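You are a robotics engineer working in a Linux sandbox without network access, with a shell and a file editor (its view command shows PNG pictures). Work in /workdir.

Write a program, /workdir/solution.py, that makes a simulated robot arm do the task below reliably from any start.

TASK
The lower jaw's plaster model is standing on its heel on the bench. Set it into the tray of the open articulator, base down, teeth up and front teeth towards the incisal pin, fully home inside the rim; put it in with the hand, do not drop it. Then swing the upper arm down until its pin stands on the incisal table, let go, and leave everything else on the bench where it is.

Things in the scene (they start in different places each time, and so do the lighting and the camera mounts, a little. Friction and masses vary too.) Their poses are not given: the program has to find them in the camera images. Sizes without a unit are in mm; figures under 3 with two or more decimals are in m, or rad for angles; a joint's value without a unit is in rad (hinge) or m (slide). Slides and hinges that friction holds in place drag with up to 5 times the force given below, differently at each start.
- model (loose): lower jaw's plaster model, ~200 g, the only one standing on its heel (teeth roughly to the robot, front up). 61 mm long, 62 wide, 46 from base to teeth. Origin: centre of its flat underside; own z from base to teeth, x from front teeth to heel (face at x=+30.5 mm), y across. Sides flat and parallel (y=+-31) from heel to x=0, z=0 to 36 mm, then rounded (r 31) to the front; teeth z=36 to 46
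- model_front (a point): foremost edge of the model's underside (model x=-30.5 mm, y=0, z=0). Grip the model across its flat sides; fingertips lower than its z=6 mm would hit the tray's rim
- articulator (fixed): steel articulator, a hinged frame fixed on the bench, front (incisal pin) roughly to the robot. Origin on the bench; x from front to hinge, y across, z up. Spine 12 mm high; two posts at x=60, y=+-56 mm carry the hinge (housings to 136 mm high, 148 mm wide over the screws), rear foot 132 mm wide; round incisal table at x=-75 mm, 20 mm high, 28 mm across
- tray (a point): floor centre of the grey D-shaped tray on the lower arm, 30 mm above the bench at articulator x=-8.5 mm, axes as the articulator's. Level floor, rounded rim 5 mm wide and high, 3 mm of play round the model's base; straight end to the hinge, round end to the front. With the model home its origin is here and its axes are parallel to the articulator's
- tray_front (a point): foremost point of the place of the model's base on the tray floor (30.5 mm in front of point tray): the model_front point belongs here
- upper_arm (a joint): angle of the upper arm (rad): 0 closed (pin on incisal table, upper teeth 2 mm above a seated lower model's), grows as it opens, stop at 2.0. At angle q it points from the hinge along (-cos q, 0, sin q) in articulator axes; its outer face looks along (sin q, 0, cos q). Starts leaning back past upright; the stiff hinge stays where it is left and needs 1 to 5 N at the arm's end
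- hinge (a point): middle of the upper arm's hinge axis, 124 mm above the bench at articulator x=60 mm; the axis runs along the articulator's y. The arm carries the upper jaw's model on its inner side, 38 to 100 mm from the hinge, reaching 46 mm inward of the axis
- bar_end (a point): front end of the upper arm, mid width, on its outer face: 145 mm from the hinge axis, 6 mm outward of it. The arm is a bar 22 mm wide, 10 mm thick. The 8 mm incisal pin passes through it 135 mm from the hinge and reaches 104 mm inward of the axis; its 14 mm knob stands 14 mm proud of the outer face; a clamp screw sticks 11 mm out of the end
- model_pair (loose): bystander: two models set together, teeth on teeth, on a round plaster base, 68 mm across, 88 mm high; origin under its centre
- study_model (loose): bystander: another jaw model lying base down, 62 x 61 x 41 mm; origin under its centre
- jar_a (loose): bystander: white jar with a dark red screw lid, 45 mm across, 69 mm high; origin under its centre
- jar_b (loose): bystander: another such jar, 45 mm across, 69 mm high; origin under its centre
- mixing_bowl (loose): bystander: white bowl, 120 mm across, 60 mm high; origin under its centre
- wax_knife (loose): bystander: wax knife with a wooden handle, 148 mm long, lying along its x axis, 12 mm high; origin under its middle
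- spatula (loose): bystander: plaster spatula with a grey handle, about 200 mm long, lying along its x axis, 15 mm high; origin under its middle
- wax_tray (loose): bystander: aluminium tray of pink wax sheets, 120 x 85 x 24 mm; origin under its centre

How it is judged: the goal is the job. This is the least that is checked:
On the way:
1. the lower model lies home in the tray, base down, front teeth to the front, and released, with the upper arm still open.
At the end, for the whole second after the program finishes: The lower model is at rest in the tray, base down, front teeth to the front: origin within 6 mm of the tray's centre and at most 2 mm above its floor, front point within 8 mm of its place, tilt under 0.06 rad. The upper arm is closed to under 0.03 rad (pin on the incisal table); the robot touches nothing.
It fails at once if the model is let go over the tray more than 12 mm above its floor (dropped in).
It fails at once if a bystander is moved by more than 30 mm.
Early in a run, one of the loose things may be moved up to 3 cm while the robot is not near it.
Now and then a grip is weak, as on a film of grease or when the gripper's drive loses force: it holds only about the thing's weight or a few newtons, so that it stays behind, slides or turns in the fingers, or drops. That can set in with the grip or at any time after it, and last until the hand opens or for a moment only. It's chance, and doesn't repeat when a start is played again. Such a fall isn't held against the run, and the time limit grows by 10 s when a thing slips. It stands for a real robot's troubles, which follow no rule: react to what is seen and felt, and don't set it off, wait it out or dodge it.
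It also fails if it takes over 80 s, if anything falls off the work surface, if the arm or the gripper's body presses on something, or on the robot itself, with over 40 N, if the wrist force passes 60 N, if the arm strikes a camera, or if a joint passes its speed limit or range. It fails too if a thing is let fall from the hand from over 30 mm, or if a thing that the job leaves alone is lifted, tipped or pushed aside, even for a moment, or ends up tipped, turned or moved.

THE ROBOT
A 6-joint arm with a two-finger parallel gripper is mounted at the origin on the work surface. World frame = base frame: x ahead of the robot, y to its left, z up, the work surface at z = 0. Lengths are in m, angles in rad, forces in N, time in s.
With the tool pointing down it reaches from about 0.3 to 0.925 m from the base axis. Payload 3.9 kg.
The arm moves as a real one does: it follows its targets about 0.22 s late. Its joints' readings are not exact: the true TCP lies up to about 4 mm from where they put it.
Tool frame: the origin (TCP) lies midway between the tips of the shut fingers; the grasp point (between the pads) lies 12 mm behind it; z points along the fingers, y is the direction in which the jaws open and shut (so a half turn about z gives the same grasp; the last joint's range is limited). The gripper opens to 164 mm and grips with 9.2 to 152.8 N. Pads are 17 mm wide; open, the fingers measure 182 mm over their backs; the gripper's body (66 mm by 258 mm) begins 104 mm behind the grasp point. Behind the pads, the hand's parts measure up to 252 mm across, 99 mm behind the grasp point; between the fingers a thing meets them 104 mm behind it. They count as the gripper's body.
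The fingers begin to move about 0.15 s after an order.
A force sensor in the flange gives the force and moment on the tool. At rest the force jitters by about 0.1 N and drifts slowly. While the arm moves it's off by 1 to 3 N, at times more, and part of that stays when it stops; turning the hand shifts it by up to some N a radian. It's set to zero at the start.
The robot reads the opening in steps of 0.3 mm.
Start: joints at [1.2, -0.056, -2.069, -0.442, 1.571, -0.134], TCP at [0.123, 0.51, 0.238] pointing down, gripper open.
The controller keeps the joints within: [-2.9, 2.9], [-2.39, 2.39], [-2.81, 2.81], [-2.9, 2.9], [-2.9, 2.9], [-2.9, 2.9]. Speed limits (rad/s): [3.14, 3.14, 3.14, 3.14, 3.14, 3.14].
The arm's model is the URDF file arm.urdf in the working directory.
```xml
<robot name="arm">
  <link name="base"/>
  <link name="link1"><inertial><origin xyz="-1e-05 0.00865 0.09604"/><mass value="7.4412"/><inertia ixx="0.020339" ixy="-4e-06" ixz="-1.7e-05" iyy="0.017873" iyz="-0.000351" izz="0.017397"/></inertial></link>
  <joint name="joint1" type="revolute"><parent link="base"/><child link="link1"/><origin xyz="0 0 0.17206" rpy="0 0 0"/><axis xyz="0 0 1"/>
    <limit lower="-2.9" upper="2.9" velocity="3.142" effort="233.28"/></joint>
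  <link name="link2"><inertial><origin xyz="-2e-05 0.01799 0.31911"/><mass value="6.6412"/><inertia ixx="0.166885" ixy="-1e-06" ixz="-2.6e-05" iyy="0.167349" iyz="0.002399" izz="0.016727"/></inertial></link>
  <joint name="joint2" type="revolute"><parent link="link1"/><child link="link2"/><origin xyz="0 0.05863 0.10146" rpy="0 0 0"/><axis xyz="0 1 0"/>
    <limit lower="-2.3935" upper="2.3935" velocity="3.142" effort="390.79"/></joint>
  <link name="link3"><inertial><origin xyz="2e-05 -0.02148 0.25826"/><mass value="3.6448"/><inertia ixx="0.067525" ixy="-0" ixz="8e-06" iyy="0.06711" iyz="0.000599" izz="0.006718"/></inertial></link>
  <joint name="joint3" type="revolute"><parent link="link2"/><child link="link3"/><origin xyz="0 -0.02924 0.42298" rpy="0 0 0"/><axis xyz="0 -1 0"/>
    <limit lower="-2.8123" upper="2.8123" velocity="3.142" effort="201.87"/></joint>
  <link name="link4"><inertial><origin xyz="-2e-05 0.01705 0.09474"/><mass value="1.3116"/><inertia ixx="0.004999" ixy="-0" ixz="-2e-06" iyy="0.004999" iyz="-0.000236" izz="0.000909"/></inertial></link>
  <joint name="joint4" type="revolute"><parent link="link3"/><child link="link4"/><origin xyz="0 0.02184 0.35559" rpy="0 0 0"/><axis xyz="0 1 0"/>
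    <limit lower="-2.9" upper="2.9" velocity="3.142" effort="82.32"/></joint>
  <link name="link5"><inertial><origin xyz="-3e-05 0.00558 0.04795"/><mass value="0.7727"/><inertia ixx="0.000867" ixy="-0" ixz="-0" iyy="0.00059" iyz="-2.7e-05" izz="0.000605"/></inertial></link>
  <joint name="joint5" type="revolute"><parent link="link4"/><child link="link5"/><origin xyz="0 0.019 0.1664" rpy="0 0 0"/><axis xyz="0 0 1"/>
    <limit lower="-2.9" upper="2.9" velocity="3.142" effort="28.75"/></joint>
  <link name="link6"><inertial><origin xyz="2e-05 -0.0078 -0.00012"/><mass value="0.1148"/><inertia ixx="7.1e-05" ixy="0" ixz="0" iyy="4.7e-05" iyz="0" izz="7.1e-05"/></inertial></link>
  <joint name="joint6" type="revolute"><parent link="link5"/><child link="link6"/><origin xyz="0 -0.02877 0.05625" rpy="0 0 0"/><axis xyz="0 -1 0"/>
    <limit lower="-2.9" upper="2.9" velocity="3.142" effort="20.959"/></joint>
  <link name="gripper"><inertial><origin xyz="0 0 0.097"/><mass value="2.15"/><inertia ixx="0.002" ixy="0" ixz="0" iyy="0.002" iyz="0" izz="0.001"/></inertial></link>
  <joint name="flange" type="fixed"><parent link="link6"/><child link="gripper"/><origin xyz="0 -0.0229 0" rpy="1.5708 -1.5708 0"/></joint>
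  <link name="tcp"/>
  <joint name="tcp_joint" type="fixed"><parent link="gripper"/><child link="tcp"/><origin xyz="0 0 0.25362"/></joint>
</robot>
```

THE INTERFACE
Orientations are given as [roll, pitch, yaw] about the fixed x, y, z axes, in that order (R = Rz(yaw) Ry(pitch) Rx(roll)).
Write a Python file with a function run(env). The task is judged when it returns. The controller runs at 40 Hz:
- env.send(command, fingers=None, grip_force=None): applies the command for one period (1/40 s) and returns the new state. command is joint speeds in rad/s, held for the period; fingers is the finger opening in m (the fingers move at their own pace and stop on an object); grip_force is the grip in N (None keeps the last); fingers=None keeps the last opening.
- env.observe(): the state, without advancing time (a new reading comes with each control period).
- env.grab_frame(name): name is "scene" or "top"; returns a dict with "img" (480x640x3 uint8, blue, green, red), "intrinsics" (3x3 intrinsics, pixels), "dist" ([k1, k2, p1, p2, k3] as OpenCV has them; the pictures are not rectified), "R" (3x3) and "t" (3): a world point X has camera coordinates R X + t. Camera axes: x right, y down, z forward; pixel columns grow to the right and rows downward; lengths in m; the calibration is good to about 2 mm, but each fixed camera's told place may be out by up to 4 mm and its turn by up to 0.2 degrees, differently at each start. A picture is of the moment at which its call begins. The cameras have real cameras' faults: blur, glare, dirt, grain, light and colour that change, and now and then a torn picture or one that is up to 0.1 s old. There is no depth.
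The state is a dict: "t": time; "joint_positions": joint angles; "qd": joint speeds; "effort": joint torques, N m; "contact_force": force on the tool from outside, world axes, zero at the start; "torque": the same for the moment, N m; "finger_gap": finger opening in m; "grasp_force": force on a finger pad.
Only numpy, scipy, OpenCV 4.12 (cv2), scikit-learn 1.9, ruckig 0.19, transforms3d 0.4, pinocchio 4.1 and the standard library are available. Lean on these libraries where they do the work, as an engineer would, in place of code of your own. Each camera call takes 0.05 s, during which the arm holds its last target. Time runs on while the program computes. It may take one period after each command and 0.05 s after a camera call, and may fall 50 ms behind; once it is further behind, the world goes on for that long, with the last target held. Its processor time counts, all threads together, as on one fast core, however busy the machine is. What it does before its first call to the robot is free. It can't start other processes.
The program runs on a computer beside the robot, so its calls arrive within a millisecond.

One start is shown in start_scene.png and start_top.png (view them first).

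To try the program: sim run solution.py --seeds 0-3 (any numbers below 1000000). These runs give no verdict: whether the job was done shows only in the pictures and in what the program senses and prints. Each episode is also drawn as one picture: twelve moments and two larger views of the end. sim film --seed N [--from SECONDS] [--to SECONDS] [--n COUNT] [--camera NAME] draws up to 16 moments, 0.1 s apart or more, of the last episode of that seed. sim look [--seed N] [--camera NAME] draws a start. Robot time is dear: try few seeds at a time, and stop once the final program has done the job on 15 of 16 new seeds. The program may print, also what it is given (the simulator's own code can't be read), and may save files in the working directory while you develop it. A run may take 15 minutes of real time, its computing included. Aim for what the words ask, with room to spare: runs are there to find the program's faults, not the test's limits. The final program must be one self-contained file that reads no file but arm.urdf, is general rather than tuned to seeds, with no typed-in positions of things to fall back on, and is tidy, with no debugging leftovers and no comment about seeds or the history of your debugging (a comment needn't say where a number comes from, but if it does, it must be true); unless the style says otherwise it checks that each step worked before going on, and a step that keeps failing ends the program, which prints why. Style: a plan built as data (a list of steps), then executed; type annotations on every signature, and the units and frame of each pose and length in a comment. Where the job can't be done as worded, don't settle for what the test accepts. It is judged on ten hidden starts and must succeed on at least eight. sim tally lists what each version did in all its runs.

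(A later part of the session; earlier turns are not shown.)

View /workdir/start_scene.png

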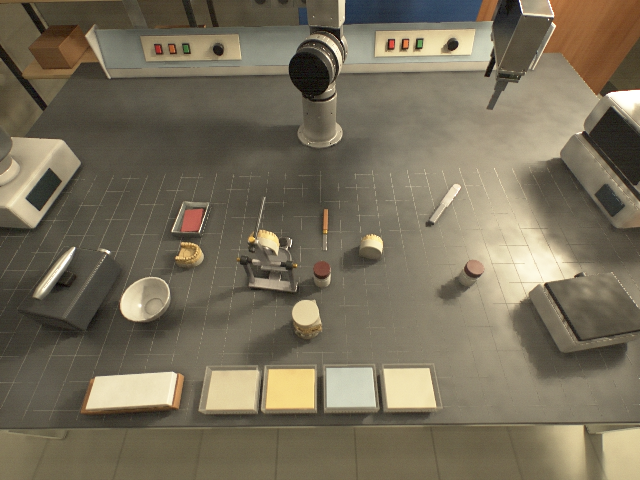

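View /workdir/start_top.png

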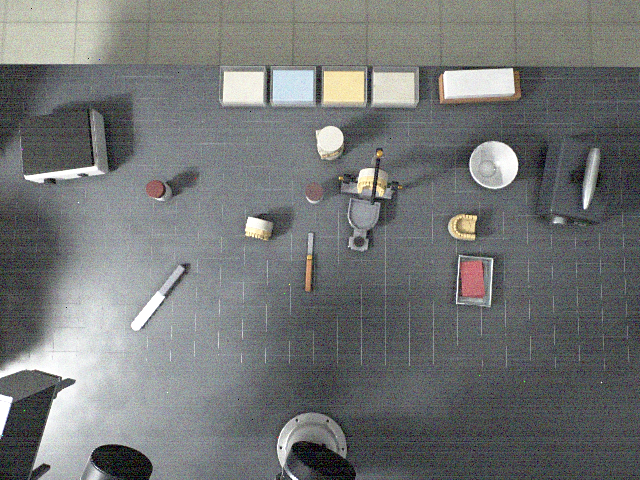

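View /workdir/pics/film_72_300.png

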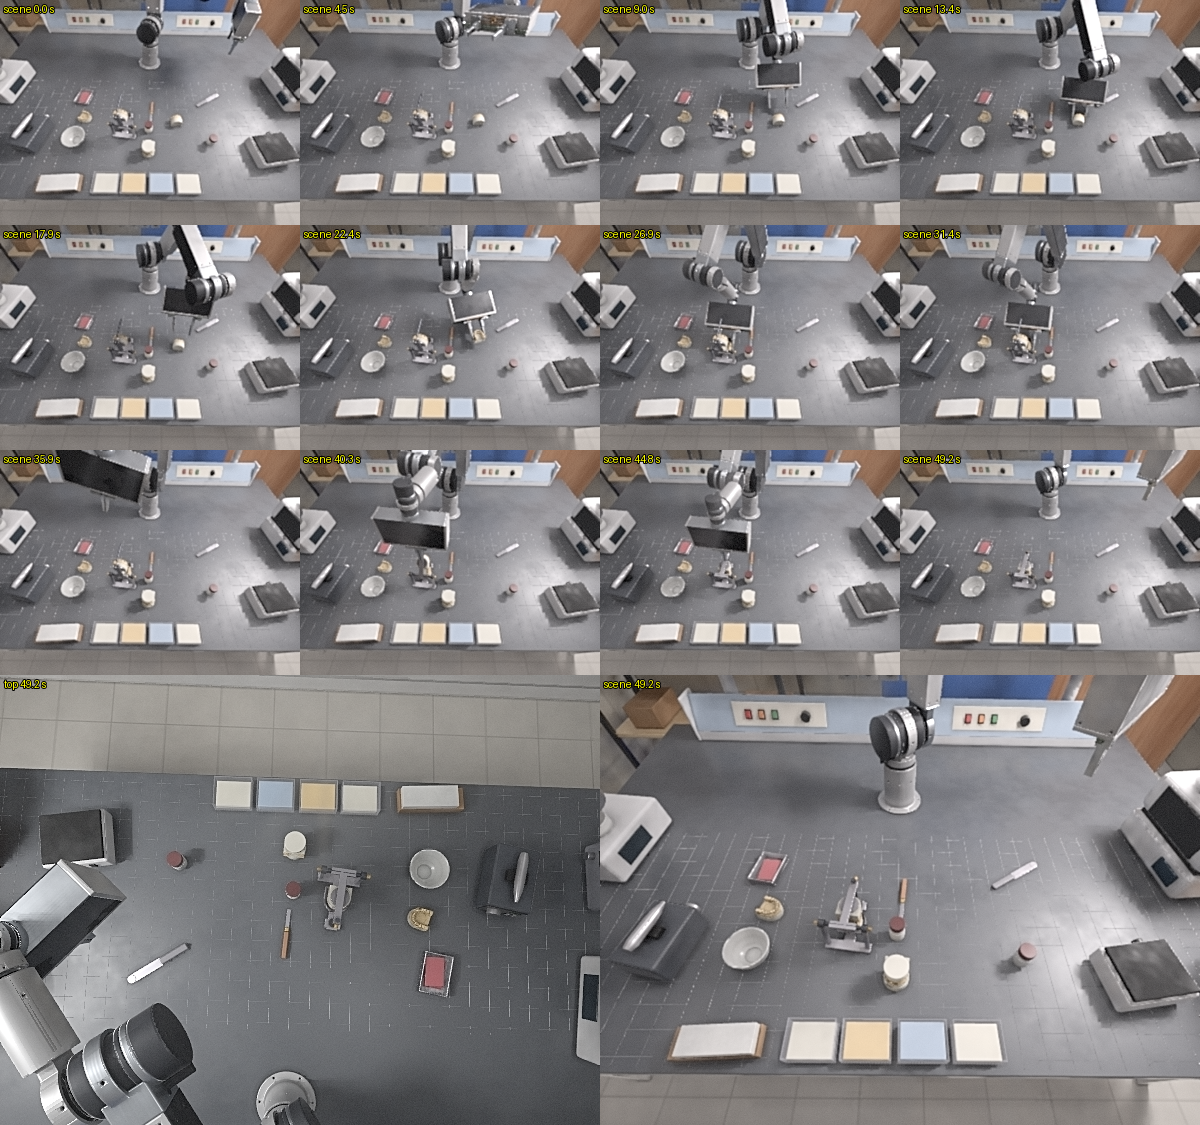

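```bash
cd /workdir && python3 - <<'EOF'
import pickle,glob,os,numpy as np
for f in sorted(glob.glob('data/run_*.pkl'),key=os.path.getmtime):
    d=pickle.load(open(f,'rb'));L=[l for l in d['L'] if l[0]=='swing the upper arm down']
    if len(L)<200: continue
    F=np.array([l[4] for l in L]);n=len(F)
    z=F[n-230:n-220].mean(0) if n>230 else F[0]
    m=np.linalg.norm(F-z,axis=1)
    print(f[-10:-4],n,np.round([m[i:i+15].max() for i in range(n-225,n,15)],0))
EOF
```

```bash
cd /workdir && sim tally | tail -30; sed -n '/^def seat_the_model/,/^def let_go/p' solution.py
```

```text
652196 840 [ 1. 25.  4.  7.  6.  5.  1.  1.  1.  1.  1.  1.  1.  1. 26.]
f9ba2d 718 [ 1.  1.  1. 21.  5.  6.  4.  4.  2.  1.  1.  1.  1.  1. 22.]
2b5254 682 [ 1.  1.  1.  1. 19.  7.  7.  6.  2.  1.  1.  1.  1.  1. 20.]
ea48b8 718 [ 1.  1.  1. 21.  5.  5.  5.  5.  2.  1.  1.  1.  1.  1. 21.]
5bf2fb 726 [ 1.  1.  1.  1. 19.  5.  6.  6.  2.  1.  1.  1.  1.  1. 20.]
e3c1b2 699 [ 1.  1.  1. 18. 21.  6.  5.  6.  3.  1.  1.  1.  1.  1. 22.]
40e2d3 399 [ 1.  7.  7.  7. 10. 10.  9.  8.  7.  8.  7.  7.  7.  7. 32.]
bf8280 396 [ 1.  4.  5.  6.  6.  5.  5.  5.  5.  4.  4.  4.  4.  3. 23.]
5e87fb 390 [ 1.  6.  6.  7.  8.  8.  7.  7.  7.  7.  7.  7.  6.  6. 24.]
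94136f 416 [ 3.  5.  6.  7.  9. 10. 11. 12. 13. 13. 13. 13. 13. 14. 32.]
6bb19f 435 [ 2.  3.  6.  7.  9. 11. 12. 13. 13. 13. 13. 14. 15. 15. 32.]
2c8a77 419 [ 3.  3.  4.  6.  6.  7.  8.  9.  8.  8.  9.  9.  9.  9. 29.]
b807cb 416 [ 5.  7.  9.  8.  8.  8.  8.  8.  8.  8.  8.  9.  8.  8. 26.]
3654b8 432 [ 2.  2.  4.  5.  6.  8.  9. 10. 10. 10. 11. 11. 12. 12. 31.]
9d4b5d 426 [ 2.  5.  7.  6.  6.  6.  7.  8.  8.  9.  9.  9.  9.  9. 27.]
e167a6 281 [ 4.  5.  4.  4.  5.  4.  4.  4.  4. 10. 10. 10. 14. 15. 14.]
88c1ab 399 [ 1.  4.  5.  5.  5.  5.  4.  4.  5.  4.  4.  3.  3.  4. 23.]
bd1174 416 [ 9.  9. 11. 12. 11. 10.  9.  9.  8.  8.  8.  9.  9. 10. 27.]
b5cc0d 393 [ 1.  4.  5.  5.  6.  5.  5.  5.  5.  5.  5.  5.  4.  5. 22.]
1e3faa 423 [ 3.  5.  7.  8.  8.  9. 11. 11. 11. 11. 12. 13. 13. 13. 33.]
```

```text
version 1, dev/capture.py: 12 runs, on seeds 0-11; peak wrist force 0 N, highest fall 0 mm, largest shift of a thing to be left alone 0 mm
version 2, dev/x1.py: 1 runs, on seeds 2; peak wrist force 60 N, highest fall 0 mm, largest shift of a thing to be left alone 0 mm
version 3, dev/x1.py: 1 runs, on seeds 2; peak wrist force 62 N, highest fall 0 mm, largest shift of a thing to be left alone 0 mm
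version 4, dev/logged.py: 1 runs, on seeds 2; peak wrist force 23 N, highest fall 0 mm, largest shift of a thing to be left alone 0 mm
version 5, dev/logged.py: 2 runs, on seeds 2-3; peak wrist force 42 N, highest fall 0 mm, largest shift of a thing to be left alone 0 mm
version 6, dev/y.py: 1 runs, on seeds 1; peak wrist force 17 N, highest fall 0 mm, largest shift of a thing to be left alone 0 mm
version 7, dev/logged.py: 5 runs, on seeds 3-7; peak wrist force 31 N, highest fall 0 mm, largest shift of a thing to be left alone 0 mm
version 8, dev/logged.py: 6 runs, on seeds 8-13; peak wrist force 32 N, highest fall 0 mm, largest shift of a thing to be left alone 0 mm
version 9, dev/logged.py: 5 runs, on seeds 9-13; peak wrist force 25 N, highest fall 0 mm, largest shift of a thing to be left alone 0 mm
version 10, dev/capture.py: 30 runs, on seeds 100-129; peak wrist force 0 N, highest fall 0 mm, largest shift of a thing to be left alone 0 mm
version 11, dev/inj.py: 4 runs, on seeds 200-203; peak wrist force 25 N, highest fall 22 mm, largest shift of a thing to be left alone 0 mm
version 12, dev/logged.py: 4 runs, on seeds 300-303; peak wrist force 26 N, highest fall 0 mm, largest shift of a thing to be left alone 0 mm
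The program as it stands hasn't run.
def seat_the_model(job: Job) -> None:
    """Feel for the top of the rim, then for the floor: the model is home when it goes a rim's height lower."""
    robot, seated = job.robot, job.seated
    touches: list[Touch] = []

    def try_at(offset: Array) -> Touch:
        """Lower the model with the tool moved level by `offset` (m, world axes) from `seated`."""
        if touches:
            above = max(touch.height for touch in touches) + 0.002
            robot.shift((above - robot.tool(robot.target)[2, 3]) * EZ)
        else:
            above = seated[2, 3] + RIM_HEIGHT + 0.013
        robot.glide(pose(offset + (above - seated[2, 3]) * EZ) @ seated, 0.06)
        touch = robot.feel_down(0.012 if touches else 0.020, 0.006 if touches else 0.008, TOUCH, give=0.003)
        if touch is None:
            raise StepFailed("the model did not touch the tray")
        touches.append(touch)
        return touch

    def is_home(touch: Touch) -> bool:
        return max(other.height for other in touches) - touch.height > HOME_DEPTH

    def way_in(touch: Touch) -> Array:
        """The level direction (world axes) in which the rim's slope pushes the model, and away from where it bears."""
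        bearing = touch.place(apply(touch.tool @ np.linalg.inv(job.transfer.grip.tool), np.zeros(3)))
        trust = np.clip(touch.wrench[2] / 9.0, 0.0, 1.0) ** 2  # a light touch is hard to place
        way = 3 * (touch.slope - touches[0].slope) - trust * np.clip(bearing / (MODEL_WIDTH / 2), -1, 1)
        return way / np.linalg.norm(way)

    on_the_rim, offset, went_back = job.articulator[:3, :3] @ ON_THE_RIM, np.zeros(3), False
    try_at(on_the_rim)
    for attempt in range(7):
        touch = try_at(offset)
        check_width(job)
        if is_home(touch):
            job.way_back, job.model = [], job.home
            return
        if robot.grip_is_weak():
            job.way_back = []
            raise StepFailed("the grip has gone weak with the model on the rim")
        offset = offset + SEAT_STEP * way_in(touch)
        if attempt == 2:  # a model that is held askew shows the rim's full height only on its lower side
            try_at(-on_the_rim)
        lowest = min(touches, key=lambda other: other.height)
        if is_home(lowest) and not went_back:
            offset, went_back = (lowest.tool - seated)[:3, 3] * [1, 1, 0], True
    raise StepFailed("the model does not go in between the rims")


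def let_go(job: Job) -> None:
```

```bash
cd /workdir && cat dev/p_inj.py; ls dev; diff <(cat dev/logged.py dev/p_inj.py) dev/inj.py | head -5
```

```text

# ======== development only: let the model go once, low over the bench, to exercise the recovery
import glob as _g
_CASES=[('turn it',.42),('turn it',.55),('turn it',.7),('carry it over the tray',.35),('seat it',.25),('turn it',.3)]
_n=int(open('/workdir/data/case').read()); open('/workdir/data/case','w').write(str(_n+1))
_case=_CASES[_n%len(_CASES)]; _inj=dict(done=False,ticks=0,count=0); print('CASE',_case)
_st2=Robot.step_to
def _step2(self,j):
    if _tag[0]==_case[0] and not _inj['done'] and _J[0].transfer.rest is None:
        _inj['count']+=1
        if _inj['count']>_case[1]*(70 if _case[0]!='seat it' else 200): _inj.update(done=True,ticks=16)
    keep=self.opening
    if _inj['ticks']>0: _inj['ticks']-=1; self.opening=.074
    _st2(self,j); self.opening=keep
Robot.step_to=_step2
build.sh
capture.py
inj.py
k.py
logged.py
mont.py
p_arm.py
p_geom.py
p_head.py
p_inj.py
p_job.py
p_log.py
p_plan.py
p_see.py
p_x.py
p_y.py
rl.py
sub.py
t10.py
t11.py
t12.py
t2.py
t3.py
t4.py
t5.py
t6.py
t7.py
t8.py
t9.py
tplan.py
tsee.py
x1.py
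y.py
zoom.py
119a120
> 
188,193c189
<         balanced = (np.minimum(red, 1.15 * green) - blue) / (self.light + 0.3)
<         # Where the picture is overexposed, dividing by the bench's colour would take the yellow away.
```

```bash
cd /workdir && sed -i "s/^_CASES=.*/_CASES=[('seat it',.45),('seat it',.7),('seat it',.25)]/" dev/p_inj.py && echo 0 > data/case && cat dev/logged.py dev/p_inj.py > dev/inj.py && sim run dev/inj.py --seeds 204 && sim run dev/inj.py --seeds 205
```

```text
seed 204: ran (42.67 s, 0.69 s of it while the program computed)
  peaks (forces smoothed over 0.04 s; joint_speed as a share of its limit): {'wrist_N': 21.65, 'joint_speed': 0.7}
  printed:
    CASE ('seat it', 0.45)
       fit 0.82 views [1.0, 1.0] at [ 0.522 -0.181  0.028] down [ 1. -0. -0.]
      0.2 survey the bench (array([0.58 , 0.184]), -0.13, 'q', 1.765, 2) dF 0.6 gap 164.0 gf 0
      1.3 choose a grip tray 30 [-0.63  0.62 -1.44  2.18 -1.81 -0.43] 0.05 [-0.18  0.47 -1.85  1.45 -1.01 -2.77]
       fit 0.83 views [1.0, 1.0] d [ 15.9 -21.4] rot [ 0.004  0.    -0.   ]
       fit 0.82 views [1.0, 1.0] d [-0.2 -0.2] rot [-0.  0.  0.]
      1.3 reach for the model  dF 6.4 gap 90.1 gf 0
      8.2 grip it  dF 2.4 gap 61.7 gf 0
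     10.8 lift it  dF 5.7 gap 61.7 gf 70
     11.4 turn it  dF 2.6 gap 61.7 gf 70
       fit 0.79 views [0.56] d [1.  4.1] rot [-0.    -0.003 -0.002]
     13.2 check the hold  dF 1.1 gap 61.7 gf 70
       fit 0.67 views [0.69] d [-3.  -1.7] rot [-0.    -0.037 -0.006]
     13.6 carry it over the tray  dF 2.5 gap 61.7 gf 70
       feel 54.0 [11.6 11.3  7.5] F [-0.1 -0.   2.7] cop [-5. -8.] off [-1.7  3.4]
       feel 52.7 [0.7 0.3 6.2] F [-0.1 -1.8  6.4] cop [-14. -17.] off [-1.7  3.4]
       feel 56.7 [ 2.3 -2.3 10.2] F [-0.8  1.6  4.2] cop [ -9. -22.] off [-1.7  3.4]
       feel 52.7 [1.3 0.6 6.2] F [-0.8 -0.3  6.7] cop [-22. -15.] off [-1.7  3.4]
     16.8 seat it  dF 10.1 gap 62.0 gf 0
     25.3 let go  dF 6.1 gap 90.1 gf 0
       fit 0.70 views [1.0, 0.07] d [-1.1  1.7] rot [ 0.    -0.    -0.028]
     26.5 check the seat  dF 4.7 gap 90.1 gf 0
       feel 132.1 [-43.2   3.4  85.6] F [-15.4  -4.7  15.1]
     28.1 swing the upper arm down  dF 22.8 gap 0.6 gf 0
     39.3 check it is shut (array([0.58 , 0.184]), -0.13, 'q', 0.045, 2) dF 5.3 gap 0.6 gf 0
    41.1 s: the model is in the tray and the articulator is shut.
    log f2bfdf
seed 204 drawn, picture: /workdir/pics/film_73_204.png
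1 run
seed 205: ran (80.55 s, 3.77 s of it while the program computed)
  peaks (forces smoothed over 0.04 s; joint_speed as a share of its limit): {'wrist_N': 28.87, 'joint_speed': 0.7}
  printed:
    CASE ('seat it', 0.7)
       fit 0.79 views [1.0, 1.0] at [ 0.549 -0.184  0.028] down [ 1. -0. -0.]
      0.2 survey the bench (array([0.603, 0.14 ]), -0.15, 'q', 1.815, 3) dF 0.8 gap 164.0 gf 0
      1.3 choose a grip tray 50 [-0.67  0.4  -1.89  1.6  -1.91 -0.3 ] 0.05 [-0.28  0.66 -1.41  2.02 -1.23 -2.71]
       fit 0.78 views [1.0, 1.0] d [-8.2 18. ] rot [ 0.014 -0.    -0.   ]
       fit 0.78 views [1.0, 1.0] d [ 0. -0.] rot [-0.003 -0.     0.   ]
      1.3 reach for the model  dF 6.7 gap 90.1 gf 0
      8.0 grip it  dF 3.1 gap 61.7 gf 0
     10.6 lift it  dF 1.9 gap 62.0 gf 15
    10.8 s: 'lift it' failed: the grip has gone weak
     10.8 grip it afresh
    10.8 s: 'grip it afresh' failed: the model has already been moved
       feel 19.4 [ -14.2 -312.8  -23.9] F [-6.2 -0.3 19.8]
       fit 0.78 views [1.0, 1.0] at [ 0.543 -0.164  0.028] down [ 1. -0. -0.]
     10.8 recover the model  dF 22.8 gap 90.1 gf 0
     13.7 choose a grip tray 50 [-0.56  0.35 -1.94  1.56 -1.78 -0.18] 0.05 [-0.25  0.63 -1.46  2.   -1.23 -2.7 ]
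       fit 0.78 views [1.0, 1.0] d [0. 0.] rot [-0.003  0.     0.   ]
     13.7 reach for the model  dF 1.1 gap 90.1 gf 0
     15.8 grip it  dF 3.6 gap 61.7 gf 0
     18.4 lift it  dF 0.6 gap 62.0 gf 23
    18.4 s: 'lift it' failed: the grip has gone weak
     18.4 grip it afresh  dF 1.0 gap 61.7 gf 0
     19.5 lift it  dF 2.7 gap 61.7 gf 70
     20.2 turn it  dF 5.0 gap 61.7 gf 70
       fit 0.36 views [0.54] d [0.8 5. ] rot [-0.    -0.038 -0.001]
     22.0 check the hold  dF 2.0 gap 61.7 gf 70
    22.5 s: 'check the hold' failed: the model has moved in the fingers (5 mm, 0.04 rad, match 0.36)
       feel 18.1 [ -41.4 -314.6  -25.2] F [-3.7  2.6 17.2]
       fit 0.73 views [0.0, 1.0] at [ 0.508 -0.154  0.02 ] down [-0. -0. -1.]
     22.5 recover the model  dF 19.0 gap 90.1 gf 0
     28.6 choose a grip tray 50 [-0.13  0.59 -1.56  2.   -1.14 -2.56] 0.05 [-0.25  0.63 -1.46  2.   -1.23 -2.7 ]
       fit 0.71 views [0.0, 1.0] d [-0.5 -0.1] rot [0.    0.    0.029]
     28.6 reach for the model  dF 1.2 gap 90.1 gf 0
     30.0 grip it  dF 4.1 gap 61.7 gf 0
     32.6 lift it  dF 3.8 gap 61.7 gf 70
     33.3 turn it  dF 2.5 gap 61.7 gf 70
       fit 0.45 views [0.6] d [ 0.6 -1.1] rot [ 0.    -0.021  0.007]
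     33.6 check the hold  dF 1.1 gap 61.7 gf 70
    33.9 s: 'check the hold' failed: the model has moved in the fingers (1 mm, 0.02 rad, match 0.45)
       feel 13.7 [ -41.4 -314.6  -29.6] F [-5.7  6.7 24.8]
       fit 0.71 views [0.0, 1.0] at [ 0.512 -0.158  0.02 ] down [-0. -0. -1.]
     33.9 recover the model  dF 26.8 gap 90.1 gf 0
     40.4 choose a grip tray 50 [-0.16  0.57 -1.58  1.98 -1.17 -2.61] 0.05 [-0.25  0.63 -1.46  2.   -1.23 -2.7 ]
       fit 0.71 views [0.0, 1.0] d [-0.   0.1] rot [ 0.    -0.    -0.006]
     40.4 reach for the model  dF 1.2 gap 90.1 gf 0
     41.7 grip it  dF 3.2 gap 61.7 gf 0
     44.4 lift it  dF 4.4 gap 61.7 gf 70
     45.0 turn it  dF 2.5 gap 61.7 gf 70
       fit 0.45 views [0.59] d [ 1.2 -0.3] rot [ 0.    -0.036  0.003]
     45.3 check the hold  dF 0.7 gap 61.7 gf 70
     45.6 carry it over the tray  dF 2.8 gap 61.7 gf 70
       feel 48.9 [11.5 11.2  5.6] F [-4.8  0.8 11.8] cop [33.  4.] off [ 1.2 -0.3]
       feel 51.0 [0.7 0.3 7.7] F [-3.  -0.5  9.4] cop [20.  0.] off [ 1.2 -0.3]
       feel 50.9 [-2.  -2.   7.6] F [0.2 0.3 5. ] cop [-43.   5.] off [ 1.2 -0.3]
       feel 50.6 [ 1.8 -2.   7.3] F [-0.3  1.5  4.4] cop [18. -7.] off [ 1.2 -0.3]
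       feel 55.3 [-5.2 -5.  12. ] F [-0.   0.4  4.6] cop [  2. -23.] off [ 1.2 -0.3]
       feel 55.4 [12.5 11.5 12.1] F [0.5 1.  8. ] cop [-15.  24.] off [ 1.2 -0.3]
       feel 55.3 [15.9 10.7 12. ] F [ 0.3 -0.5  8.2] cop [-10.  23.] off [ 1.2 -0.3]
       feel 55.2 [18.8  8.8 11.9] F [-0.3  0.2  7.4] cop [-2. 23.] off [ 1.2 -0.3]
       feel 55.1 [21.8  7.1 11.8] F [-0.5 -0.6  7.7] cop [ 0. 25.] off [ 1.2 -0.3]
     48.6 seat it  dF 29.3 gap 61.4 gf 0
    65.2 s: 'seat it' failed: the model does not go in between the rims
       feel 20.7 [ -40.1 -314.8  -22.6] F [-0.3  0.6 12.7]
       fit 0.72 views [0.0, 1.0] at [ 0.513 -0.16   0.02 ] down [-0. -0. -1.]
     65.2 recover the model  dF 9.4 gap 90.1 gf 0
     73.5 choose a grip tray 50 [-0.15  0.59 -1.56  1.99 -1.15 -2.58] 0.05 [-0.25  0.63 -1.46  2.   -1.23 -2.7 ]
       fit 0.70 views [0.0, 1.0] d [-0.  0.] rot [0.    0.    0.003]
     73.5 reach for the model  dF 1.4 gap 90.1 gf 0
     74.9 grip it  dF 1.8 gap 61.4 gf 0
     77.5 lift it  dF 4.5 gap 61.4 gf 70
     78.2 turn it  dF 1.5 gap 61.4 gf 70
       fit 0.43 views [0.59] d [ 0.4 -1.2] rot [ 0.    -0.036  0.009]
     78.6 check the hold  dF 1.2 gap 61.4 gf 70
    78.9 s: 'check the hold' failed: the model has moved in the fingers (1 mm, 0.04 rad, match 0.43)
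    Giving up: 'check the hold' has failed 3 times.
    log 53ca23
seed 205 drawn, picture: /workdir/pics/film_74_205.png
1 run
```

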